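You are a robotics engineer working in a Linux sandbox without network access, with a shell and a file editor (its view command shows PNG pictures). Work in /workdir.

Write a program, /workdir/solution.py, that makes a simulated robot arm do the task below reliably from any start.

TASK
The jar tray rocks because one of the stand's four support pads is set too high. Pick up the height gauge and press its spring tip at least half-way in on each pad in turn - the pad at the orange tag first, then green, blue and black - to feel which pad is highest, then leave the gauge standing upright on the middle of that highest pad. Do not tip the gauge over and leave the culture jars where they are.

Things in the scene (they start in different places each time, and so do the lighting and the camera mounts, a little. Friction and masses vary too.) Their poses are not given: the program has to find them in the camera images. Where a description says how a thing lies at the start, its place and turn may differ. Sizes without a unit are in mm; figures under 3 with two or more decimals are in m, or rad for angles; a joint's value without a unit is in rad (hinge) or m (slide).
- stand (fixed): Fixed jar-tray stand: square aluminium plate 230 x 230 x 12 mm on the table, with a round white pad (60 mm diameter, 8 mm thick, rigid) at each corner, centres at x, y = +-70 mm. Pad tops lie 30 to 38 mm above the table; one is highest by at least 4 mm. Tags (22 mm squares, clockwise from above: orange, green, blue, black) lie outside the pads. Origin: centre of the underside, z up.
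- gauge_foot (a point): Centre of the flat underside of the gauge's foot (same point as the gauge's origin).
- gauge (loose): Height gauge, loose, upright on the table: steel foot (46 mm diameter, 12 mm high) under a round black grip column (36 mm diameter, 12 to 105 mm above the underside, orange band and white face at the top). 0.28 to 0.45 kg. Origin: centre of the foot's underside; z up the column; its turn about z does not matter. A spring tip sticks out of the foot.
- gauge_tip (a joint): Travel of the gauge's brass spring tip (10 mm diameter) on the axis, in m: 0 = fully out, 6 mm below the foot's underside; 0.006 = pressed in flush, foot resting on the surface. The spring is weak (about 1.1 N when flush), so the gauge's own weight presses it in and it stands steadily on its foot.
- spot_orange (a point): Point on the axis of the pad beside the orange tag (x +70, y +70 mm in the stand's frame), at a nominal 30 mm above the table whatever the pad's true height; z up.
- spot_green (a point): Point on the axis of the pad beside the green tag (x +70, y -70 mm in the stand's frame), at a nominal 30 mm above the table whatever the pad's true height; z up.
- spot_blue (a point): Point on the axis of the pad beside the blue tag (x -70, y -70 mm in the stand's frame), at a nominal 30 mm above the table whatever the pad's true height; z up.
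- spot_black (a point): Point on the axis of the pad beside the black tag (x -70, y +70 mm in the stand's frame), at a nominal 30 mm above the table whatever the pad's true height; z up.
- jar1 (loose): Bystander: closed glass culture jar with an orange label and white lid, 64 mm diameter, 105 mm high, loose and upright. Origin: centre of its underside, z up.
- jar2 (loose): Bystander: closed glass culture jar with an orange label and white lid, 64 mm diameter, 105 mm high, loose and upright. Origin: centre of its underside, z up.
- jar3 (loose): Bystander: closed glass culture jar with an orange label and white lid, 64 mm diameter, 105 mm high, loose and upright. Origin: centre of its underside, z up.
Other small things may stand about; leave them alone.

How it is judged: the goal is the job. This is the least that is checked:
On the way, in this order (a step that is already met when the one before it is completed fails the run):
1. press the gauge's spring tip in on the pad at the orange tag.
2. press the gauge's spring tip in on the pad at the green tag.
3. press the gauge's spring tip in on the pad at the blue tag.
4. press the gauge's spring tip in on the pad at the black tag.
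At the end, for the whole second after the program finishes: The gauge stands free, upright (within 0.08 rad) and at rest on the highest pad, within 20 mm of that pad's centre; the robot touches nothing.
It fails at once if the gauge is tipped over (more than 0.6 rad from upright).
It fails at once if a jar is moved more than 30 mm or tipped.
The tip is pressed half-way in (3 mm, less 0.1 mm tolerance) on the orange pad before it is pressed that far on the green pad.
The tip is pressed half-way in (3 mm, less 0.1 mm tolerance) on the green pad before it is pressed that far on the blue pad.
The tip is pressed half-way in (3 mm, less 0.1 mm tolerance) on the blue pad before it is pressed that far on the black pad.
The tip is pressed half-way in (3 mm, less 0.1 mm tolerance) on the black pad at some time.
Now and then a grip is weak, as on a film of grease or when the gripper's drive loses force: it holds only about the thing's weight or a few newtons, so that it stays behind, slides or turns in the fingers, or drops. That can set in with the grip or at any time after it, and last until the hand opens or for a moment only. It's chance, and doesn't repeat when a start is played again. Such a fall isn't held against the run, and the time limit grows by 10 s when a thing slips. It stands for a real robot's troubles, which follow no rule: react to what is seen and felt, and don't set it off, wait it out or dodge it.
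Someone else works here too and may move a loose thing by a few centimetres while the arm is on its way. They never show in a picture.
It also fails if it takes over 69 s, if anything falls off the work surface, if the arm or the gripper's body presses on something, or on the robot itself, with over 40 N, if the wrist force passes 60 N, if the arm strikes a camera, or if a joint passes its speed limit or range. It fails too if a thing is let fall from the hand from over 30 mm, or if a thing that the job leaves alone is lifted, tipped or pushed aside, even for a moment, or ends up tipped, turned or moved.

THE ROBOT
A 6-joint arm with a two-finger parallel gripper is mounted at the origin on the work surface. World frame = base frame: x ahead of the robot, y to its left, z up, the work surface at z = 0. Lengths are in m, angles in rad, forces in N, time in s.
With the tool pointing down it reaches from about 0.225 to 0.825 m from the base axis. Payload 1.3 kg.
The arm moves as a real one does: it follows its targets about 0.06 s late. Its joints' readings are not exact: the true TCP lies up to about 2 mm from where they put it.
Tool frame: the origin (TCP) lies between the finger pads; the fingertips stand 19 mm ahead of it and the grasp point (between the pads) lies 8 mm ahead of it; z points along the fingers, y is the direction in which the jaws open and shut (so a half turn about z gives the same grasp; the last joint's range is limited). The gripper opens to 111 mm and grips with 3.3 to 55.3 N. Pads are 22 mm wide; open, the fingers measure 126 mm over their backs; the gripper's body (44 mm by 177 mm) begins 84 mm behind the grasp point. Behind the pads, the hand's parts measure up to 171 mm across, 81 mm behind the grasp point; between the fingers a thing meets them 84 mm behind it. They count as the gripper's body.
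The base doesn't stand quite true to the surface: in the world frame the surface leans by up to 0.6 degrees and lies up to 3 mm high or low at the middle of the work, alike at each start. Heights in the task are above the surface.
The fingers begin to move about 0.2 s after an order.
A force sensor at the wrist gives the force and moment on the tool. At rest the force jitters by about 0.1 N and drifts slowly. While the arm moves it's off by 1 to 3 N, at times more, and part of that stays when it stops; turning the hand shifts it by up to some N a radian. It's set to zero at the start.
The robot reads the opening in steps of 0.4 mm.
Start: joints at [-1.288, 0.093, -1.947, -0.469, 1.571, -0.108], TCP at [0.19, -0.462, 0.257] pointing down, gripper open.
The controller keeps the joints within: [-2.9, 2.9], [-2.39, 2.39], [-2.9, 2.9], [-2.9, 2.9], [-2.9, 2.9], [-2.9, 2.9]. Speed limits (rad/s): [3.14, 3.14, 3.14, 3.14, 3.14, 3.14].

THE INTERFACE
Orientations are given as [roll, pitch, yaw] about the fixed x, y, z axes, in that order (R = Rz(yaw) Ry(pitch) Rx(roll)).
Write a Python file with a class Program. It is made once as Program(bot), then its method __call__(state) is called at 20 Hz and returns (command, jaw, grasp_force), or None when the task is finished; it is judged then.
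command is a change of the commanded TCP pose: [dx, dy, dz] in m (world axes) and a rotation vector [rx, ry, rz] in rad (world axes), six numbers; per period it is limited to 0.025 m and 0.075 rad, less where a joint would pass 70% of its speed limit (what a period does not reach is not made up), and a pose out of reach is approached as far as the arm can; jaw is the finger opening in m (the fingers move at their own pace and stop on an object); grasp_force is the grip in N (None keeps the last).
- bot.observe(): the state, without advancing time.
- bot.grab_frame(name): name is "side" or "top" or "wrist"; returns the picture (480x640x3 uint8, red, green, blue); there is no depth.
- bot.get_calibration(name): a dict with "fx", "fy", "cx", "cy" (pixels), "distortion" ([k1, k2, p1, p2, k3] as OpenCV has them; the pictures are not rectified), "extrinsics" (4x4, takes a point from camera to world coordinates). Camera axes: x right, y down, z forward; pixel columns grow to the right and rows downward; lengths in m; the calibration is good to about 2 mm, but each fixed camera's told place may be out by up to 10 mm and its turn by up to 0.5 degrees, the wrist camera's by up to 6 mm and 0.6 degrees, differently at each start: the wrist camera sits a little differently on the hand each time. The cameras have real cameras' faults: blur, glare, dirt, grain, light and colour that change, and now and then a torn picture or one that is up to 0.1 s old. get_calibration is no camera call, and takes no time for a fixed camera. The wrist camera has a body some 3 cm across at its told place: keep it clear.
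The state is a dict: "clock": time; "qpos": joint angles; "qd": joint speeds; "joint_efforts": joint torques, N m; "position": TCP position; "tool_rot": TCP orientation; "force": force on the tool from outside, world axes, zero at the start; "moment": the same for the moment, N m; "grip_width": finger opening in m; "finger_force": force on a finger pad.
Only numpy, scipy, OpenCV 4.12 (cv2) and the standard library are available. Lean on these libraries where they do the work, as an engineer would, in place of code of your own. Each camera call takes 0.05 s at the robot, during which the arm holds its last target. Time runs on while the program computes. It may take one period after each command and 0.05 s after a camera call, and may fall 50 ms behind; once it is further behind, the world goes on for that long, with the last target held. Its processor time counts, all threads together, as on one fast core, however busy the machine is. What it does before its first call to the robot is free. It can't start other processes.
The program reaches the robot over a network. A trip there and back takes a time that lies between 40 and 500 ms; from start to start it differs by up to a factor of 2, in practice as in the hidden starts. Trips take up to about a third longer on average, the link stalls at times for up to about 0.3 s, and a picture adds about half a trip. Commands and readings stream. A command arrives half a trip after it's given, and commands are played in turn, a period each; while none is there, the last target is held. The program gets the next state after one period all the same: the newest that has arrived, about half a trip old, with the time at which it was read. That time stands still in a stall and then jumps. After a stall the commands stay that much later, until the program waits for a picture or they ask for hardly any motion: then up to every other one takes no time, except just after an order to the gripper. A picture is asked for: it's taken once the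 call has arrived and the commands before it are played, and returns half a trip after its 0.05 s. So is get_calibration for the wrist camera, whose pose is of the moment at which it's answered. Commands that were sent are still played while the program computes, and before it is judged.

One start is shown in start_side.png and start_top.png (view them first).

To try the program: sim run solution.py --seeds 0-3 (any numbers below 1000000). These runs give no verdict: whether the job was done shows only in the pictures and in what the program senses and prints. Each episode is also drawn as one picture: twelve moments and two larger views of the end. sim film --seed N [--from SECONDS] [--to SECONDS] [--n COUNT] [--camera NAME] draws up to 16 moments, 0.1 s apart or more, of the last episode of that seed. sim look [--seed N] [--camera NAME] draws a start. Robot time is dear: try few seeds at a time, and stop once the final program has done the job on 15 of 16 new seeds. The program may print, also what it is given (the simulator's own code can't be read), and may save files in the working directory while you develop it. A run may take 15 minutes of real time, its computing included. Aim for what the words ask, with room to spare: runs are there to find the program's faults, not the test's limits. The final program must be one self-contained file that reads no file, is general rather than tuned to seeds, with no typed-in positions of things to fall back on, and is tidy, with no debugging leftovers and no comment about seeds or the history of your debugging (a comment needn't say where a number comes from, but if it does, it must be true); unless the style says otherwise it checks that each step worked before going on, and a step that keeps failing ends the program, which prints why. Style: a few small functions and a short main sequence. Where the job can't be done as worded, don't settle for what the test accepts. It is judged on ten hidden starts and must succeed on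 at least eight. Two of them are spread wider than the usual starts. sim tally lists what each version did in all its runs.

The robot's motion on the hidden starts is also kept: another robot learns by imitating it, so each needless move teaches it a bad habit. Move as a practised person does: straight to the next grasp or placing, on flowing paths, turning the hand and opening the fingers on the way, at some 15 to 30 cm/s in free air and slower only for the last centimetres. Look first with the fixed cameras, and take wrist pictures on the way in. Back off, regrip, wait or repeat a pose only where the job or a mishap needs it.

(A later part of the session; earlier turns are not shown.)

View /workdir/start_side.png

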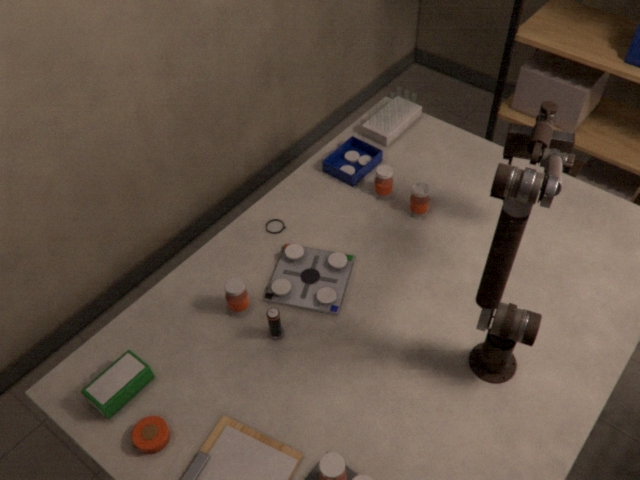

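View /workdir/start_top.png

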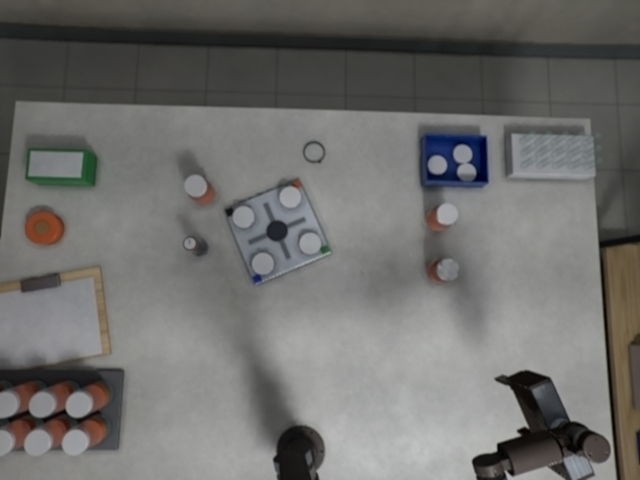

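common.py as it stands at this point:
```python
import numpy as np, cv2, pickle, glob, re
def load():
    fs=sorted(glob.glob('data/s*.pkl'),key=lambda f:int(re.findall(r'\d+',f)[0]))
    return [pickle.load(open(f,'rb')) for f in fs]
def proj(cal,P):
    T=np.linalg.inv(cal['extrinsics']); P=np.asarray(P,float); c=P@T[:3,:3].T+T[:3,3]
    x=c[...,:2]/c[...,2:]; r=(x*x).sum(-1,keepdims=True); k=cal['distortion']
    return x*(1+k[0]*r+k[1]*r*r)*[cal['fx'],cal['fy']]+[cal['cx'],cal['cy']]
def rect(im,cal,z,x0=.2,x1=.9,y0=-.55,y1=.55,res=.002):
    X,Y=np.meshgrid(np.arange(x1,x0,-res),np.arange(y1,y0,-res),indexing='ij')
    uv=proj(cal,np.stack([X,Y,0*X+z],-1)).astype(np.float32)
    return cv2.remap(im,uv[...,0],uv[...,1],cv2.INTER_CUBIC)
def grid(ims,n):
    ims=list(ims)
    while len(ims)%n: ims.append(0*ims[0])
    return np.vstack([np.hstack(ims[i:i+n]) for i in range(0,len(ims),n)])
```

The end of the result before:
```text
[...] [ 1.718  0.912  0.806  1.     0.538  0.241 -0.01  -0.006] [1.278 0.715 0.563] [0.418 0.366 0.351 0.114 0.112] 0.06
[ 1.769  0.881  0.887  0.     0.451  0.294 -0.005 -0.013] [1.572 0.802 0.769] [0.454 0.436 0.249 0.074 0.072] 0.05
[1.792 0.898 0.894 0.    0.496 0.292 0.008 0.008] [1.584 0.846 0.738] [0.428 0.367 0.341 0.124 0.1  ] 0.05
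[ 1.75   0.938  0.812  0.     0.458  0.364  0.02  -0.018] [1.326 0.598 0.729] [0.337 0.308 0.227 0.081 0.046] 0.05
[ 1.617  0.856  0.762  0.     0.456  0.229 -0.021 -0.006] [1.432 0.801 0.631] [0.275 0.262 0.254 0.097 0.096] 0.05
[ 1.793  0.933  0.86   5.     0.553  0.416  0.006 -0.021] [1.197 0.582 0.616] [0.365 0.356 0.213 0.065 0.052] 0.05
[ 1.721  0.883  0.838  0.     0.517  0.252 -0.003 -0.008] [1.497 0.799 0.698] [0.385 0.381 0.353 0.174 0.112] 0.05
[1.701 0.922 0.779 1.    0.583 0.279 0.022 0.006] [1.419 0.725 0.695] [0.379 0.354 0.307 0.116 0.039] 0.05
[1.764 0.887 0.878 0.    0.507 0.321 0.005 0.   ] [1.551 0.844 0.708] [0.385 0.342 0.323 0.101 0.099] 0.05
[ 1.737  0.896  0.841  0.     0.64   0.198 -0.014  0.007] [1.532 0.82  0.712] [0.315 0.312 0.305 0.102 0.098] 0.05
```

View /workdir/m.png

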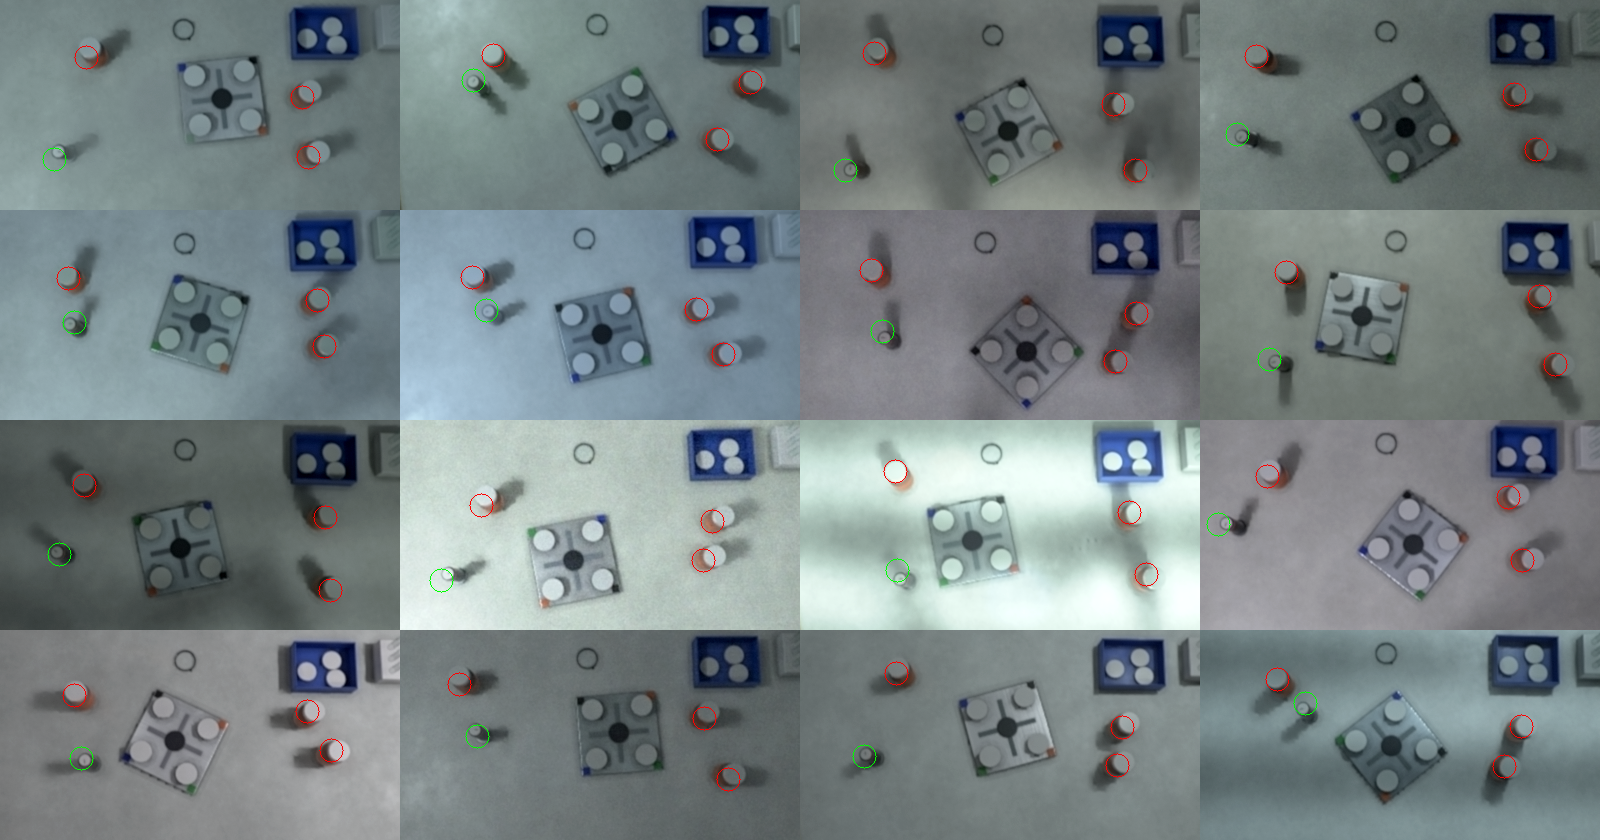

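```bash
cd /workdir; mkdir -p ex; (cat vis.py; cat <<'E'
import pickle,time
def pose(st):
    T=np.eye(4);T[:3,:3]=Rotation.from_euler('xyz',st['tool_rot']).as_matrix();T[:3,3]=st['position'];return T
class Program:
    def __init__(s,bot):
        s.bot=bot; s.log=[]; s.pics=[]; s.jaw=.111; s.f=40; s.g=s.main(); s.tag=''
        s.cmd=np.zeros(6)
    def __call__(s,st):
        s.st=st
        try: c=next(s.g)
        except StopIteration:
            pickle.dump((s.log,s.pics),open(f'ex/e{int(time.time())%100000}.pkl','wb')); return None
        s.cmd=s.cmd+c
        s.log.append(dict(st,cmd=s.cmd,tag=s.tag,jaw=s.jaw))
        return c,s.jaw,s.f
    def mv(s,d,T):
        n=int(T*20); u=np.linspace(0,1,n+1); u=u**3*(10-15*u+6*u*u)
        for k in np.diff(u): yield np.array(d)*k
    def wait(s,n):
        for _ in range(n): yield np.zeros(6)
    def to(s,p,yaw,T):
        R=Rotation.from_euler('xyz',[np.pi,0,yaw])*Rotation.from_euler('xyz',s.st['tool_rot']).inv()
        yield from s.mv(np.r_[p-s.st['position'],R.as_rotvec()],T)
        yield from s.wait(8)
    def pic(s):
        im=s.bot.grab_frame('wrist'); c=s.bot.get_calibration('wrist'); s.pics.append((s.tag,im,c,s.bot.observe())); return View(im,c)
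    def main(s):
        top,side=[View(s.bot.grab_frame(c),s.bot.get_calibration(c)) for c in ('top','side')]
        s.pic()
        r=[]
        for c in peaks(column_score(side),12,.03)[0]:
            a=match_gauge(side,c,0,.02); b=match_gauge(top,a[0],0,.035); r.append((a[1]+b[1],*(a[0]+b[0])/2))
        g=np.array(max(r)[1:]); S=stand_guess(top)[0]; print(g,S)
        yield from s.wait(30)
        s.tag='fly'; s.jaw=.08
        yield from s.mv([0,0,0,0,0,1.178],1.5)
        yield from s.to(np.r_[g,.2],0,4)
        s.pic()
        yield from s.to(np.r_[g,.16],0,.8)
        g,sc=match_gauge(s.pic(),g,0,.03); print(g,sc)
        yield from s.to(np.r_[g,.135],0,.8)
        g,sc=match_gauge(s.pic(),g,0,.01); print(g,sc)
        s.tag='down'
        yield from s.to(np.r_[g,.068],0,1)
        s.pic(); s.tag='close'; s.jaw=0.0
        yield from s.wait(25)
        s.pic(); z0=s.st['position'][2]; s.tag='lift'
        yield from s.mv([0,0,.06,0,0,0],.8)
        for k,p in enumerate(S[:2]+turn(CORNERS*.07,S[2])):
            s.tag=f'go{k}'
            yield from s.to(np.r_[p,z0+.055],0,1.5)
            s.pic(); f0=s.st['force'][2]; s.tag=f'press{k}'
            while s.st['force'][2]-f0<8 and s.st['position'][2]>z0+.02: yield np.array([0,0,-.0006,0,0,0])
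            yield from s.wait(8)
            s.pic(); print(s.st['position'],z0,s.st['force'])
            s.tag='up'
            if k<3: yield from s.mv([0,0,.025,0,0,0],.6)
        s.jaw=.08; s.tag='open'
        yield from s.wait(20)
        s.pic()
        yield from s.mv([0,0,.09,0,0,0],1); s.pic()
E
) > ex1.py; sim run ex1.py --seeds 0; ls ex
```

```text
seed 0: ran (42.38 s, 0.12 s of it while the program computed)
  peaks (forces smoothed over 0.04 s; joint_speed as a share of its limit): {'wrist_N': 12.43, 'joint_speed': 0.48}
  printed:
    [0.45853922 0.30587784] [ 0.62       -0.125       3.24631241]
    [0.45720613 0.29988484] 0.7313451766967773
    [0.45600228 0.30105834] 0.7260441780090332
    [ 0.55337231 -0.15202283  0.10080002] 0.06797866030595913 [-4.71507149  0.58175275  6.9651847 ]
    [ 0.54900818 -0.06454858  0.10673725] 0.06797866030595913 [-5.94734408 -0.59350411 11.57656629]
    [ 0.68925799 -0.04883329  0.1004486 ] 0.06797866030595913 [-5.51567524 -0.04881682 10.26271053]
    [ 0.70363872 -0.18878042  0.10193386] 0.06797866030595913 [-4.46390344 -0.22543763  7.02340696]
seed 0 drawn, picture: /workdir/pics/film_17_0.png
1 run
e20383.pkl
```

```bash
cd /workdir; python3 -c "import matplotlib; print(1)"; cat > pl.py <<'E'
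from common import *
import sys
L,P=pickle.load(open(sys.argv[1],'rb'))
np.set_printoptions(precision=4,suppress=True,linewidth=200)
cv2.imwrite('m.png',grid([p[1][...,::-1] for p in P],4))
for i,l in enumerate(L):
    if i%6==0 and i<330 or 330<=i<440 and i%2==0 or l['tag'] in('press1',):
        print(i,l['tag'],'%.2f'%l['clock'],l['position'],((l['position']-l['cmd'][:3]-[.19,-.462,.257])*1e3).round(1),l['tool_rot'].round(3),l['force'].round(1),l['moment'].round(2),'%.4f %.1f'%(l['grip_width'],l['finger_force']))
E
python3 pl.py ex/e20383.pkl
```

View /workdir/m.png

```text
0  0.00 [ 0.1914 -0.4578  0.2475] [ 1.4  4.2 -9.5] [-3.134  0.027 -1.178] [0. 0. 0.] [-0. -0.  0.] 0.1112 0.0
6  0.75 [ 0.1919 -0.4578  0.2477] [ 1.9  4.2 -9.3] [-3.133  0.026 -1.177] [0.  0.  0.4] [-0.01 -0.01  0.01] 0.1112 0.0
12  1.05 [ 0.192  -0.4576  0.2474] [ 2.   4.4 -9.6] [-3.133  0.027 -1.177] [0.2 0.2 0. ] [-0.   -0.02 -0.  ] 0.1112 0.0
18  1.35 [ 0.192  -0.4574  0.2471] [ 2.   4.6 -9.9] [-3.133  0.028 -1.177] [-0.2  0.4 -0.9] [0.   0.   0.01] 0.1112 0.0
24  1.65 [ 0.1919 -0.4573  0.2469] [  1.9   4.7 -10.1] [-3.133  0.028 -1.177] [ 0.3  0.7 -0.5] [ 0.03 -0.01  0.  ] 0.1112 0.0
30 fly 1.95 [ 0.1919 -0.4572  0.2468] [  1.9   4.8 -10.2] [-3.133  0.029 -1.177] [ 0.6  0.5 -1.3] [ 0.04 -0.   -0.  ] 0.1112 0.0
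36 fly 2.25 [ 0.1915 -0.458   0.2478] [ 1.5  4.  -9.2] [-3.135  0.025 -1.151] [-0.1  0.5 -0.7] [ 0.05  0.01 -0.01] 0.1065 0.0
42 fly 2.54 [ 0.1916 -0.4581  0.2491] [ 1.6  3.9 -7.9] [-3.131  0.02  -0.936] [-1.8  0.1 -0.6] [ 0.04  0.   -0.  ] 0.0803 0.0
48 fly 2.84 [ 0.1916 -0.4581  0.2491] [ 1.6  3.9 -7.9] [-3.124  0.014 -0.524] [-1.4 -0.1 -0.6] [0.01 0.03 0.01] 0.0799 0.0
54 fly 3.14 [ 0.1916 -0.4582  0.2491] [ 1.6  3.8 -7.9] [-3.12   0.006 -0.141] [-1.8 -0.5 -0.8] [-0.01  0.05  0.01] 0.0799 0.0
60 fly 3.45 [ 0.1914 -0.4583  0.2496] [ 1.4  3.7 -7.4] [-3.122  0.004  0.002] [-2.4 -0.5 -0.7] [0.01 0.08 0.01] 0.0799 0.0
66 fly 3.75 [ 0.1912 -0.4606  0.2561] [-0.4 -3.  -0.6] [-3.138  0.     0.001] [-1.9 -0.4 -1.4] [0.02 0.06 0.04] 0.0799 0.0
72 fly 4.04 [ 0.1912 -0.4534  0.2589] [ -7.6 -16.8   3.6] [ 3.137 -0.001 -0.01 ] [-2.1 -0.6 -0.3] [0.01 0.08 0.01] 0.0799 0.0
78 fly 4.35 [ 0.2056 -0.4178  0.2552] [ -8.6 -25.2   2.7] [ 3.14  -0.003 -0.005] [-1.9 -1.5 -1.9] [-0.01  0.09  0.01] 0.0799 0.0
84 fly 4.65 [ 0.2261 -0.3606  0.2517] [-11.9 -36.2   3.6] [ 3.138 -0.002 -0.003] [-1.2 -1.  -1.3] [-0.01  0.08  0.03] 0.0799 0.0
90 fly 4.94 [ 0.253  -0.2845  0.2476] [-16.1 -48.8   5.3] [ 3.13  -0.002 -0.003] [-0.8 -0.5  0.4] [0.01 0.1  0.01] 0.0799 0.0
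96 fly 5.25 [ 0.288  -0.1856  0.2417] [-16.8 -52.2   6. ] [ 3.126 -0.006 -0.005] [-1.9 -3.4  0.2] [0.01 0.08 0.02] 0.0799 0.0
102 fly 5.55 [ 0.3247 -0.0786  0.236 ] [-17.6 -52.2   7.3] [ 3.127 -0.012 -0.012] [-1.7  0.2  2. ] [0.02 0.04 0.01] 0.0799 0.0
108 fly 5.84 [0.3563 0.0276 0.2256] [-21.7 -48.3   3.6] [ 3.132 -0.004 -0.01 ] [-1.1 -1.7 -1.7] [0.01 0.05 0.02] 0.0799 0.0
114 fly 6.15 [0.3898 0.1266 0.2197] [-19.2 -38.1   3.4] [ 3.13  -0.003 -0.009] [-2.7  0.1  0.3] [0.06 0.06 0.02] 0.0799 0.0
120 fly 6.45 [0.4168 0.2051 0.215 ] [-16.1 -27.7   3.1] [ 3.128 -0.003 -0.009] [-2.   0.2 -1.2] [0.06 0.06 0.02] 0.0799 0.0
126 fly 6.74 [0.4364 0.2602 0.2124] [-11.9 -16.7   3.4] [ 3.128 -0.007 -0.01 ] [-1.9 -0.7 -0.4] [0.03 0.07 0.01] 0.0799 0.0
132 fly 7.05 [0.4511 0.2914 0.2094] [-4.5 -6.3  1.7] [ 3.124 -0.005 -0.005] [-1.8 -0.9 -0.4] [0.02 0.08 0.02] 0.0799 0.0
138 fly 7.35 [0.4571 0.301  0.2079] [-0.  -1.2  0.5] [ 3.122 -0.004 -0.005] [-1.5 -0.6 -0.6] [0.03 0.07 0.01] 0.0799 0.0
144 fly 7.65 [0.4577 0.3017 0.2078] [ 0.6 -0.5  0.5] [ 3.122 -0.004 -0.005] [-1.7 -0.7 -0.9] [ 0.01  0.06 -0.  ] 0.0799 0.0
150 fly 8.11 [0.4577 0.3017 0.2079] [ 0.6 -0.7  2.8] [ 3.122 -0.004 -0.005] [-1.6 -0.7 -0.9] [0.01 0.06 0.01] 0.0799 0.0
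156 fly 8.41 [0.4602 0.3044 0.1973] [ 2.6 -0.4 19.4] [ 3.13  -0.009 -0.002] [-2.  -0.8 -0. ] [0.01 0.07 0.02] 0.0799 0.0
162 fly 8.71 [0.4592 0.3065 0.1657] [1.3 0.1 6.1] [ 3.139 -0.001  0.002] [-1.9 -1.3 -0.2] [0.02 0.07 0.01] 0.0799 0.0
168 fly 9.01 [0.4587 0.3066 0.1604] [0.7 0.2 0.9] [-3.141 -0.001  0.002] [-1.9 -0.6 -0.4] [0.01 0.07 0.03] 0.0799 0.0
174 fly 9.45 [0.4582 0.3064 0.1599] [0.3 0.3 1.6] [3.141 0.    0.002] [-2.  -0.6 -0.6] [0.01 0.07 0.03] 0.0799 0.0
180 fly 9.77 [0.4577 0.3058 0.1553] [ 0.4  3.4 11.2] [-3.141 -0.001  0.003] [-2.  -0.3 -0.5] [0.01 0.08 0.02] 0.0799 0.0
186 fly 10.07 [0.4572 0.3004 0.1383] [0.4 0.6 3.8] [ 3.141  0.001 -0.   ] [-2.   0.2 -1. ] [0.02 0.06 0.03] 0.0799 0.0
192 fly 10.38 [0.4589 0.2972 0.135 ] [ 2.1 -2.7  0.5] [-3.141 -0.    -0.006] [-1.8 -0.8 -0.7] [0.   0.06 0.01] 0.0799 0.0
198 down 10.88 [0.4581 0.2982 0.135 ] [ 1.4 -1.7  2.3] [ 3.139 -0.002 -0.002] [-2.1 -0.6 -0.5] [-0.    0.08  0.02] 0.0799 0.0
204 down 11.18 [0.4569 0.3005 0.1238] [ 1.6 -1.6 16.6] [-3.141 -0.001  0.001] [-3.1 -0.2 -0.8] [-0.01  0.08  0.02] 0.0799 0.0
210 down 11.47 [0.4543 0.3032 0.0882] [ 0.9 -1.6 13.8] [-3.14   0.003  0.006] [-1.7 -0.7 -2.8] [-0.01  0.07  0.02] 0.0799 0.0
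216 down 11.78 [0.4533 0.3049 0.0682] [ 0.3 -0.4  0.7] [-3.138  0.003  0.007] [-1.9 -0.8 -0.7] [0.   0.06 0.  ] 0.0799 0.0
222 down 12.07 [0.4536 0.3052 0.0681] [ 0.6 -0.2  0.6] [-3.137  0.002  0.007] [-1.6 -0.5 -0.9] [ 0.02  0.05 -0.  ] 0.0799 0.0
228 close 12.54 [0.4535 0.3052 0.068 ] [ 0.5 -0.2  0.5] [-3.137  0.002  0.007] [-1.7 -0.4 -0.8] [0.01 0.05 0.02] 0.0799 0.0
234 close 12.84 [0.4536 0.3052 0.0681] [ 0.6 -0.2  0.6] [-3.137  0.002  0.007] [-1.7 -0.4 -0.6] [-0.    0.05  0.02] 0.0459 0.0
240 close 13.14 [0.453  0.3057 0.068 ] [-0.   0.3  0.5] [-3.137  0.002  0.008] [-1.9 -0.8 -0.3] [-0.04  0.1   0.01] 0.0355 40.0
246 close 13.44 [0.453  0.3057 0.068 ] [-0.   0.3  0.5] [-3.137  0.002  0.008] [-2.3 -0.6 -0.3] [-0.05  0.14  0.  ] 0.0355 40.0
252 lift 13.90 [0.453  0.3057 0.068 ] [-0.   0.3 -5.8] [-3.137  0.002  0.008] [-2.3 -0.7 -0.3] [-0.06  0.14  0.03] 0.0355 40.0
258 lift 14.20 [0.4475 0.3024 0.0827] [ -5.5  -3.  -28.3] [3.138 0.022 0.016] [-2.2 -0.2 -4.3] [0.03 0.06 0.  ] 0.0355 40.0
264 lift 14.50 [0.4492 0.3036 0.1185] [-3.9 -1.7 -9. ] [-3.141  0.017  0.013] [-1.7 -0.1 -3.1] [-0.01  0.1   0.01] 0.0355 40.0
270 go0 14.80 [0.4518 0.3041 0.127 ] [-7.4 28.1 -0.6] [-3.135  0.008  0.016] [-2.  -0.4 -4.1] [ 0.   0.1 -0. ] 0.0355 40.0
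276 go0 15.09 [0.4696 0.232  0.13  ] [-17.5  87.2   2.1] [-3.128  0.001  0.02 ] [-3.9  2.7 -3.9] [0.17 0.13 0.02] 0.0355 40.0
282 go0 15.40 [0.5038 0.0773 0.1308] [-22.6 117.2   2.4] [ 3.14  -0.008  0.01 ] [-0.7 -1.3 -2.3] [-0.   -0.03  0.01] 0.0355 40.0
288 go0 15.70 [ 0.5328 -0.0703  0.1337] [-21.6 100.9   5.1] [ 3.136 -0.016  0.001] [-1.2 -0.9 -3.9] [-0.01  0.06  0.01] 0.0355 40.0
294 go0 16.00 [ 0.5484 -0.1508  0.1336] [-12.2  49.7   4.9] [ 3.135 -0.016 -0.018] [-1.9 -2.1 -3.2] [-0.17  0.08 -0.  ] 0.0355 40.0
300 go0 16.30 [ 0.5501 -0.1521  0.1298] [-10.5  48.4   1. ] [-3.14  -0.011 -0.008] [-1.9 -0.8 -4. ] [-0.01  0.1   0.01] 0.0355 40.0
306 press0 16.82 [ 0.5505 -0.1521  0.1286] [-10.   48.4   2.2] [-3.138 -0.01  -0.006] [-1.5 -0.2 -3.5] [0.01 0.07 0.04] 0.0355 40.0
312 press0 17.12 [ 0.5519 -0.1525  0.126 ] [-8.7 48.   3.3] [-3.139 -0.013 -0.006] [-2.  -0.4 -3.3] [0.01 0.11 0.02] 0.0355 40.0
318 press0 17.43 [ 0.5516 -0.1524  0.1221] [-9.  48.1  3. ] [-3.139 -0.013 -0.006] [-2.2 -0.6 -4.7] [0.   0.12 0.02] 0.0355 40.0
324 press0 17.73 [ 0.5508 -0.1521  0.1178] [-9.8 48.4  2.3] [-3.139 -0.011 -0.006] [-2.5 -0.6 -4.3] [-0.    0.11  0.02] 0.0355 40.0
330 press0 18.02 [ 0.5506 -0.1521  0.1141] [-10.   48.5   2.2] [-3.139 -0.011 -0.006] [-2.  -0.5 -4. ] [0.   0.1  0.03] 0.0355 40.0
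332 press0 18.12 [ 0.5506 -0.152   0.113 ] [-10.   48.5   2.2] [-3.138 -0.011 -0.006] [-1.7 -0.3 -4. ] [-0.    0.11  0.02] 0.0355 40.0
334 press0 18.23 [ 0.5506 -0.152   0.1117] [-10.   48.5   2.1] [-3.138 -0.011 -0.006] [-2.1 -1.  -4.1] [ 0.02  0.09 -0.  ] 0.0355 40.0
336 press0 18.32 [ 0.5506 -0.152   0.1104] [-10.   48.5   2.1] [-3.138 -0.011 -0.006] [-1.6 -0.6 -3.7] [-0.    0.1   0.02] 0.0355 40.0
338 press0 18.43 [ 0.5506 -0.152   0.1092] [-10.   48.5   2.1] [-3.138 -0.011 -0.006] [-2.1 -0.6 -3.7] [0.02 0.09 0.02] 0.0355 40.0
340 press0 18.52 [ 0.5506 -0.152   0.108 ] [-10.   48.5   2.1] [-3.138 -0.011 -0.006] [-1.9 -0.8 -3.8] [-0.01  0.1   0.01] 0.0355 40.0
342 press0 18.62 [ 0.5506 -0.152   0.1068] [-10.   48.5   2.1] [-3.138 -0.011 -0.006] [-2.1 -0.2 -4.3] [-0.01  0.11  0.03] 0.0355 40.0
344 press0 18.73 [ 0.5506 -0.152   0.1056] [-10.   48.5   2.1] [-3.138 -0.011 -0.006] [-2.  -0.4 -4. ] [0.   0.1  0.02] 0.0355 40.0
346 press0 18.82 [ 0.5506 -0.152   0.1045] [-10.   48.5   2.2] [-3.138 -0.011 -0.006] [-2.   0.1 -4. ] [0.   0.11 0.02] 0.0355 40.0
348 press0 18.93 [ 0.5506 -0.1519  0.1032] [-10.   48.6   2.1] [-3.139 -0.011 -0.005] [-1.5 -0.8 -4. ] [-0.02  0.11  0.01] 0.0355 40.0
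350 press0 19.02 [ 0.5507 -0.1515  0.102 ] [-9.9 49.   2.1] [-3.138 -0.011 -0.005] [-1.9 -0.8 -4.1] [0.01 0.08 0.02] 0.0355 40.0
352 press0 19.12 [ 0.5509 -0.1517  0.1013] [-9.6 48.9  2.6] [-3.139 -0.012 -0.006] [-2.3 -0.8 -2.8] [-0.01  0.15  0.01] 0.0355 40.0
354 press0 19.23 [ 0.5517 -0.1519  0.1012] [-8.9 48.6  3.6] [-3.14  -0.015 -0.006] [-3.   0.3  0.3] [ 0.08  0.32 -0.01] 0.0355 40.0
356 press0 19.32 [ 0.5523 -0.152   0.101 ] [-8.3 48.5  4.7] [ 3.141 -0.017 -0.005] [-3.9  0.2  2.5] [ 0.07  0.53 -0.03] 0.0355 40.0
358 press0 19.43 [ 0.5529 -0.1519  0.1008] [-7.6 48.6  4.5] [ 3.14  -0.019 -0.005] [-5.4  1.   6.8] [ 0.12  0.9  -0.07] 0.0355 40.0
360 press0 19.52 [ 0.5534 -0.152   0.1008] [-7.2 48.5  4.5] [ 3.138 -0.021 -0.004] [-4.7  0.4  6.9] [ 0.02  0.77 -0.06] 0.0355 40.0
362 press0 19.62 [ 0.5534 -0.152   0.1008] [-7.2 48.5  4.5] [ 3.138 -0.021 -0.004] [-4.6  0.7  6.8] [ 0.    0.75 -0.03] 0.0355 40.0
364 press0 19.72 [ 0.5534 -0.152   0.1008] [-7.2 48.5  4.5] [ 3.138 -0.021 -0.004] [-4.7  0.6  7. ] [-0.    0.73 -0.05] 0.0355 40.0
366 up 19.98 [ 0.5534 -0.152   0.1008] [-7.2 48.5  3.6] [ 3.138 -0.021 -0.004] [-4.7  0.5  7. ] [ 0.    0.74 -0.04] 0.0355 40.0
368 up 20.08 [ 0.5534 -0.152   0.1008] [-7.2 48.5 -0.8] [ 3.138 -0.021 -0.004] [-4.7  0.6  6.9] [ 0.03  0.76 -0.04] 0.0355 40.0
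370 up 20.18 [ 0.5532 -0.152   0.1008] [-7.3 48.5 -8. ] [ 3.139 -0.019 -0.003] [-2.2 -0.5  6.2] [-0.21  0.18  0.  ] 0.0355 40.0
372 up 20.28 [ 0.5498 -0.1512  0.1012] [-10.8  49.3 -14.9] [-3.136 -0.007  0.006] [-0.5 -1.4  0.2] [-0.13 -0.22  0.03] 0.0355 40.0
374 up 20.38 [ 0.5449 -0.1489  0.1023] [-15.6  51.6 -18.2] [-3.129  0.01   0.002] [-2.4 -0.3 -5.4] [0.07 0.21 0.02] 0.0355 40.0
376 up 20.48 [ 0.5475 -0.1492  0.1123] [-13.   51.3  -9.1] [-3.132  0.001  0.001] [-2.5 -0.7 -3.1] [-0.    0.03  0.01] 0.0355 40.0
378 go1 20.58 [ 0.5499 -0.1503  0.1188] [-10.7  49.9  -2.5] [-3.136 -0.007 -0.001] [-1.2 -0.6 -3.1] [0.   0.03 0.02] 0.0355 40.0
380 go1 20.68 [ 0.5495 -0.1504  0.1193] [-11.   48.4  -2.2] [-3.136 -0.006 -0.002] [-1.7 -0.5 -4.5] [-0.    0.09  0.02] 0.0355 40.0
382 go1 20.78 [ 0.5497 -0.1505  0.1202] [-10.5  45.   -1.5] [-3.137 -0.008 -0.004] [-2.2 -0.7 -3.8] [-0.    0.08  0.04] 0.0355 40.0
384 go1 20.88 [ 0.5498 -0.1503  0.1215] [-10.   39.6  -0.6] [-3.139 -0.009 -0.008] [-1.9 -1.3 -4.3] [-0.07  0.12  0.01] 0.0355 40.0
386 go1 20.98 [ 0.5513 -0.146   0.1236] [-7.9 36.2  0.9] [-3.14  -0.013 -0.007] [-1.9 -1.5 -4.3] [-0.01  0.11  0.01] 0.0355 40.0
388 go1 21.08 [ 0.5517 -0.1391  0.1252] [-6.8 33.8  1.9] [-3.141 -0.014 -0.007] [-1.2 -1.6 -3.5] [-0.05  0.09  0.01] 0.0355 40.0
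390 go1 21.18 [ 0.5501 -0.1293  0.1245] [-7.8 33.1  0.4] [-3.14  -0.011 -0.006] [-1.8 -0.9 -3.9] [0.   0.12 0.01] 0.0355 40.0
392 go1 21.28 [ 0.549  -0.1187  0.1249] [-8.1 32.8 -0. ] [-3.141 -0.01  -0.005] [-1.8  0.6 -3.8] [0.01 0.09 0.01] 0.0355 40.0
394 go1 21.38 [ 0.5481 -0.1084  0.1254] [-8.3 32.6 -0.3] [ 3.141 -0.009 -0.005] [-2.4 -0.2 -3.9] [0.02 0.08 0.02] 0.0355 40.0
396 go1 21.48 [ 0.547  -0.0965  0.126 ] [-8.6 35.1 -0.3] [ 3.14  -0.008 -0.005] [-2.3 -0.6 -4.2] [0.05 0.11 0.02] 0.0355 40.0
398 go1 21.58 [ 0.5462 -0.0863  0.1266] [-8.9 37.6 -0.2] [ 3.141 -0.008 -0.004] [-2.5  0.2 -4.3] [0.01 0.09 0.02] 0.0355 40.0
400 go1 21.68 [ 0.5458 -0.0769  0.1272] [-8.9 41.5 -0.1] [-3.14  -0.008 -0.004] [-1.8  0.5 -4.1] [0.03 0.1  0.01] 0.0355 40.0
402 go1 21.78 [ 0.5456 -0.0685  0.1276] [-8.9 46.5  0.1] [-3.137 -0.008 -0.002] [-1.4  0.8 -3.9] [0.04 0.08 0.01] 0.0355 40.0
404 go1 21.88 [ 0.5454 -0.0628  0.1279] [-9.  50.7  0.3] [-3.141 -0.007  0.002] [-1.9 -0.9 -3.6] [0.   0.1  0.03] 0.0355 40.0
406 go1 21.98 [ 0.5449 -0.0616  0.128 ] [-9.4 51.7  0.4] [ 3.139 -0.006  0.001] [-2.5 -0.5 -3.9] [0.01 0.12 0.01] 0.0355 40.0
408 go1 22.08 [ 0.5442 -0.0652  0.1281] [-10.1  48.1   0.5] [ 3.128 -0.004 -0.003] [-1.6 -1.  -3.6] [0.01 0.1  0.01] 0.0355 40.0
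410 go1 22.18 [ 0.5442 -0.066   0.1281] [-10.1  47.3   0.4] [ 3.135 -0.005 -0.007] [-1.8 -0.4 -4.4] [0.02 0.07 0.03] 0.0355 40.0
412 go1 22.27 [ 0.5443 -0.0663  0.1281] [-10.   47.    0.4] [ 3.14  -0.007 -0.009] [-2.  -0.5 -4. ] [0.03 0.09 0.02] 0.0355 40.0
414 go1 22.38 [ 0.5441 -0.0668  0.1281] [-10.2  46.5   0.4] [ 3.135 -0.006 -0.009] [-1.8 -0.2 -4.1] [0.02 0.09 0.01] 0.0355 40.0
415 press1 22.43 [ 0.5441 -0.0668  0.1281] [-10.2  46.5   1. ] [ 3.136 -0.006 -0.009] [-1.7 -0.2 -4. ] [0.03 0.08 0.01] 0.0355 40.0
416 press1 22.65 [ 0.5442 -0.0667  0.1281] [-10.2  46.6   1.6] [ 3.136 -0.006 -0.009] [-1.8 -0.4 -4. ] [0.03 0.08 0.01] 0.0355 40.0
417 press1 22.70 [ 0.5442 -0.0667  0.1281] [-10.2  46.6   2.2] [ 3.136 -0.006 -0.009] [-1.8 -0.3 -4.1] [0.04 0.1  0.02] 0.0355 40.0
418 press1 22.75 [ 0.5442 -0.0667  0.1281] [-10.1  46.6   2.9] [ 3.136 -0.007 -0.009] [-1.7 -0.3 -3.9] [0.01 0.08 0.  ] 0.0355 40.0
419 press1 22.79 [ 0.5442 -0.0667  0.128 ] [-10.1  46.6   3.4] [ 3.136 -0.007 -0.009] [-1.7 -0.3 -4.1] [0.03 0.07 0.  ] 0.0355 40.0
420 press1 22.85 [ 0.5442 -0.0666  0.128 ] [-10.1  46.7   4. ] [ 3.136 -0.009 -0.009] [-1.7 -0.  -4.2] [0.04 0.12 0.01] 0.0355 40.0
421 press1 22.90 [ 0.5444 -0.0666  0.1281] [-10.   46.7   4.7] [ 3.136 -0.01  -0.009] [-1.8  0.  -3.9] [0.02 0.09 0.02] 0.0355 40.0
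422 press1 22.95 [ 0.5445 -0.0666  0.1283] [-9.8 46.7  5.4] [ 3.136 -0.011 -0.009] [-2.  -0.1 -4. ] [0.02 0.1  0.02] 0.0355 40.0
423 press1 23.00 [ 0.5447 -0.0666  0.1283] [-9.7 46.7  6.1] [ 3.136 -0.013 -0.009] [-2.3 -0.4 -3.7] [0.01 0.12 0.04] 0.0355 40.0
424 press1 23.05 [ 0.545  -0.0666  0.1278] [-9.4 46.7  6.2] [ 3.136 -0.013 -0.009] [-2.  -0.7 -3.1] [0.02 0.06 0.02] 0.0355 40.0
425 press1 23.10 [ 0.5448 -0.0666  0.1266] [-9.6 46.7  5.6] [ 3.136 -0.012 -0.009] [-2.2 -0.2 -3.6] [0.02 0.1  0.02] 0.0355 40.0
426 press1 23.15 [ 0.5444 -0.0665  0.1252] [-9.9 46.8  4.8] [ 3.136 -0.01  -0.008] [-1.9 -0.2 -4. ] [0.02 0.11 0.01] 0.0355 40.0
427 press1 23.20 [ 0.5443 -0.0662  0.1239] [-10.   47.1   4.1] [ 3.135 -0.009 -0.008] [-2.7 -0.1 -4.1] [0.03 0.12 0.04] 0.0355 40.0
428 press1 23.25 [ 0.5444 -0.0659  0.1229] [-10.   47.4   3.7] [ 3.136 -0.008 -0.007] [-2.1 -0.3 -3.8] [0.05 0.1  0.01] 0.0355 40.0
429 press1 23.30 [ 0.5444 -0.0655  0.1219] [-9.9 47.8  3.3] [ 3.136 -0.008 -0.007] [-2.  -0.2 -3.6] [0.02 0.1  0.01] 0.0355 40.0
430 press1 23.34 [ 0.5444 -0.0652  0.1212] [-9.9 48.1  3.1] [ 3.137 -0.007 -0.006] [-1.7 -0.2 -3.9] [0.03 0.09 0.02] 0.0355 40.0
431 press1 23.40 [ 0.5444 -0.0649  0.1201] [-9.9 48.4  2.7] [ 3.137 -0.007 -0.006] [-2.  -0.3 -3.9] [0.02 0.09 0.01] 0.0355 40.0
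432 press1 23.44 [ 0.5444 -0.0647  0.1195] [-9.9 48.5  2.6] [ 3.137 -0.007 -0.006] [-2.1 -0.  -4. ] [0.05 0.09 0.01] 0.0355 40.0
433 press1 23.50 [ 0.5444 -0.0646  0.1186] [-9.9 48.7  2.4] [ 3.138 -0.006 -0.005] [-2.   0.2 -4.2] [ 0.02  0.1  -0.  ] 0.0355 40.0
434 press1 23.55 [ 0.5444 -0.0646  0.1179] [-9.9 48.7  2.3] [ 3.138 -0.006 -0.005] [-1.6 -0.2 -3.9] [0.02 0.09 0.02] 0.0355 40.0
435 press1 23.60 [ 0.5444 -0.0645  0.1173] [-9.9 48.8  2.2] [ 3.138 -0.006 -0.005] [-1.4 -0.5 -3.9] [0.   0.08 0.01] 0.0355 40.0
436 press1 23.65 [ 0.5444 -0.0645  0.1166] [-9.9 48.8  2.2] [ 3.138 -0.006 -0.005] [-2.1 -0.8 -4.2] [0.01 0.11 0.01] 0.0355 40.0
437 press1 23.69 [ 0.5444 -0.0645  0.1161] [-9.9 48.8  2.3] [ 3.138 -0.006 -0.005] [-2.7 -0.8 -3.8] [0.01 0.1  0.03] 0.0355 40.0
438 press1 23.75 [ 0.5444 -0.0645  0.1154] [-9.9 48.8  2.1] [ 3.138 -0.006 -0.005] [-2.1 -0.5 -3.9] [-0.    0.1   0.02] 0.0355 40.0
439 press1 23.80 [ 0.5444 -0.0645  0.1147] [-9.9 48.8  2.1] [ 3.138 -0.006 -0.005] [-1.6 -0.4 -4.1] [0.01 0.09 0.02] 0.0355 40.0
440 press1 23.81 [ 0.5444 -0.0645  0.1146] [-9.9 48.8  2.6] [ 3.138 -0.006 -0.005] [-1.5 -0.5 -4.1] [0.01 0.09 0.02] 0.0355 40.0
441 press1 23.89 [ 0.5444 -0.0645  0.1137] [-10.   48.8   2.2] [ 3.138 -0.006 -0.005] [-1.7 -0.6 -4.2] [-0.    0.07  0.01] 0.0355 40.0
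442 press1 23.95 [ 0.5443 -0.0645  0.1133] [-10.   48.8   2.5] [ 3.138 -0.006 -0.005] [-1.7 -0.6 -4.2] [0.01 0.11 0.02] 0.0355 40.0
443 press1 24.00 [ 0.5446 -0.0645  0.113 ] [-9.8 48.8  2.8] [ 3.138 -0.006 -0.005] [-1.9 -0.6 -4. ] [0.03 0.09 0.  ] 0.0355 40.0
444 press1 24.05 [ 0.5446 -0.0645  0.1124] [-9.7 48.8  2.8] [ 3.138 -0.006 -0.005] [-2.  -0.2 -4.1] [0.   0.09 0.01] 0.0355 40.0
445 press1 24.06 [ 0.5446 -0.0645  0.1123] [-9.7 48.8  3.3] [ 3.138 -0.006 -0.005] [-1.9 -0.3 -4.3] [0.02 0.09 0.01] 0.0355 40.0
446 press1 24.06 [ 0.5446 -0.0645  0.1123] [-9.7 48.8  3.9] [ 3.138 -0.006 -0.005] [-1.9 -0.3 -4.3] [0.02 0.09 0.01] 0.0355 40.0
447 press1 24.06 [ 0.5446 -0.0645  0.1123] [-9.7 48.8  4.5] [ 3.138 -0.006 -0.005] [-1.9 -0.3 -4.3] [0.02 0.09 0.01] 0.0355 40.0
448 press1 24.06 [ 0.5446 -0.0645  0.1123] [-9.7 48.8  5.1] [ 3.138 -0.006 -0.005] [-1.9 -0.3 -4.3] [0.02 0.09 0.01] 0.0355 40.0
449 press1 24.06 [ 0.5446 -0.0645  0.1123] [-9.7 48.8  5.7] [ 3.138 -0.006 -0.005] [-1.9 -0.3 -4.3] [0.02 0.09 0.01] 0.0355 40.0
450 press1 24.35 [ 0.5445 -0.0645  0.1107] [-9.8 48.8  4.7] [ 3.138 -0.006 -0.005] [-1.7 -0.6 -3.5] [0.03 0.08 0.02] 0.0355 40.0
451 press1 24.40 [ 0.5447 -0.0645  0.1107] [-9.7 48.8  5.3] [ 3.138 -0.007 -0.005] [-2.  -0.5 -3.3] [0.02 0.14 0.02] 0.0355 40.0
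452 press1 24.45 [ 0.5448 -0.0645  0.1103] [-9.5 48.8  5.4] [ 3.138 -0.007 -0.005] [-2.  -0.9 -3.1] [0.01 0.04 0.03] 0.0355 40.0
453 press1 24.50 [ 0.5447 -0.0645  0.1095] [-9.6 48.8  5.3] [ 3.138 -0.007 -0.005] [-1.9 -0.9 -3.3] [0.   0.03 0.03] 0.0355 40.0
454 press1 24.55 [ 0.5447 -0.0645  0.1088] [-9.7 48.8  5.2] [ 3.138 -0.007 -0.005] [-1.7 -0.4 -3. ] [0.01 0.05 0.02] 0.0355 40.0
455 press1 24.59 [ 0.5447 -0.0645  0.1084] [-9.7 48.8  5.3] [ 3.138 -0.007 -0.005] [-1.7 -0.2 -2.4] [0.03 0.06 0.01] 0.0355 40.0
456 press1 24.65 [ 0.5447 -0.0645  0.1077] [-9.7 48.8  5.2] [ 3.138 -0.007 -0.005] [-2.1 -0.2 -2.7] [0.03 0.07 0.02] 0.0355 40.0
457 press1 24.70 [ 0.5447 -0.0645  0.1071] [-9.6 48.8  5.2] [ 3.138 -0.007 -0.005] [-2.5 -0.3 -1.9] [0.02 0.1  0.02] 0.0355 40.0
458 press1 24.75 [ 0.545  -0.0645  0.107 ] [-9.3 48.8  5.8] [ 3.137 -0.008 -0.003] [-3.6 -0.4 -0.1] [0.08 0.33 0.01] 0.0355 40.0
459 press1 24.79 [ 0.5454 -0.0645  0.107 ] [-9.  48.8  6.4] [ 3.137 -0.01  -0.002] [-3.8 -0.5  1.1] [0.11 0.39 0.06] 0.0355 40.0
460 press1 24.85 [ 0.5458 -0.0646  0.107 ] [-8.5 48.7  6.9] [ 3.138 -0.012 -0.003] [-3.7 -0.4  2.6] [0.12 0.53 0.05] 0.0355 40.0
461 press1 24.90 [ 0.5462 -0.0646  0.1069] [-8.1 48.7  6.9] [ 3.138 -0.013 -0.003] [-4.4 -0.2  4.4] [0.15 0.6  0.06] 0.0355 40.0
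462 press1 24.95 [ 0.5466 -0.0646  0.1069] [-7.7 48.7  6.9] [ 3.138 -0.015 -0.003] [-4.8 -0.3  6.2] [0.18 0.71 0.07] 0.0355 40.0
463 press1 25.00 [ 0.5471 -0.0646  0.1069] [-7.3 48.7  6.8] [ 3.138 -0.017 -0.003] [-5.3 -0.7  7.5] [0.18 0.76 0.06] 0.0355 40.0
464 press1 25.04 [ 0.5474 -0.0646  0.1068] [-6.9 48.7  6.8] [ 3.138 -0.018 -0.003] [-5.2 -0.7  8.2] [0.2  0.82 0.06] 0.0355 40.0
465 press1 25.10 [ 0.5479 -0.0646  0.1068] [-6.4 48.7  6.8] [ 3.138 -0.02  -0.003] [-5.6 -0.4  9.4] [0.22 0.88 0.07] 0.0355 40.0
466 press1 25.15 [ 0.5484 -0.0646  0.1068] [-6.  48.7  6.7] [ 3.138 -0.022 -0.003] [-5.8 -0.8 10.6] [0.23 0.89 0.07] 0.0355 40.0
467 press1 25.20 [ 0.5488 -0.0646  0.1067] [-5.5 48.7  6.7] [ 3.139 -0.023 -0.003] [-5.7 -0.7 11.7] [0.24 0.95 0.07] 0.0355 40.0
468 press1 25.25 [ 0.549  -0.0646  0.1067] [-5.3 48.7  6.7] [ 3.139 -0.024 -0.003] [-5.8 -0.7 11.6] [0.23 0.95 0.06] 0.0355 40.0
Traceback (most recent call last):
  File "<string>", line 1, in <module>
    import matplotlib; print(1)
    ^^^^^^^^^^^^^^^^^
ModuleNotFoundError: No module named 'matplotlib'
```

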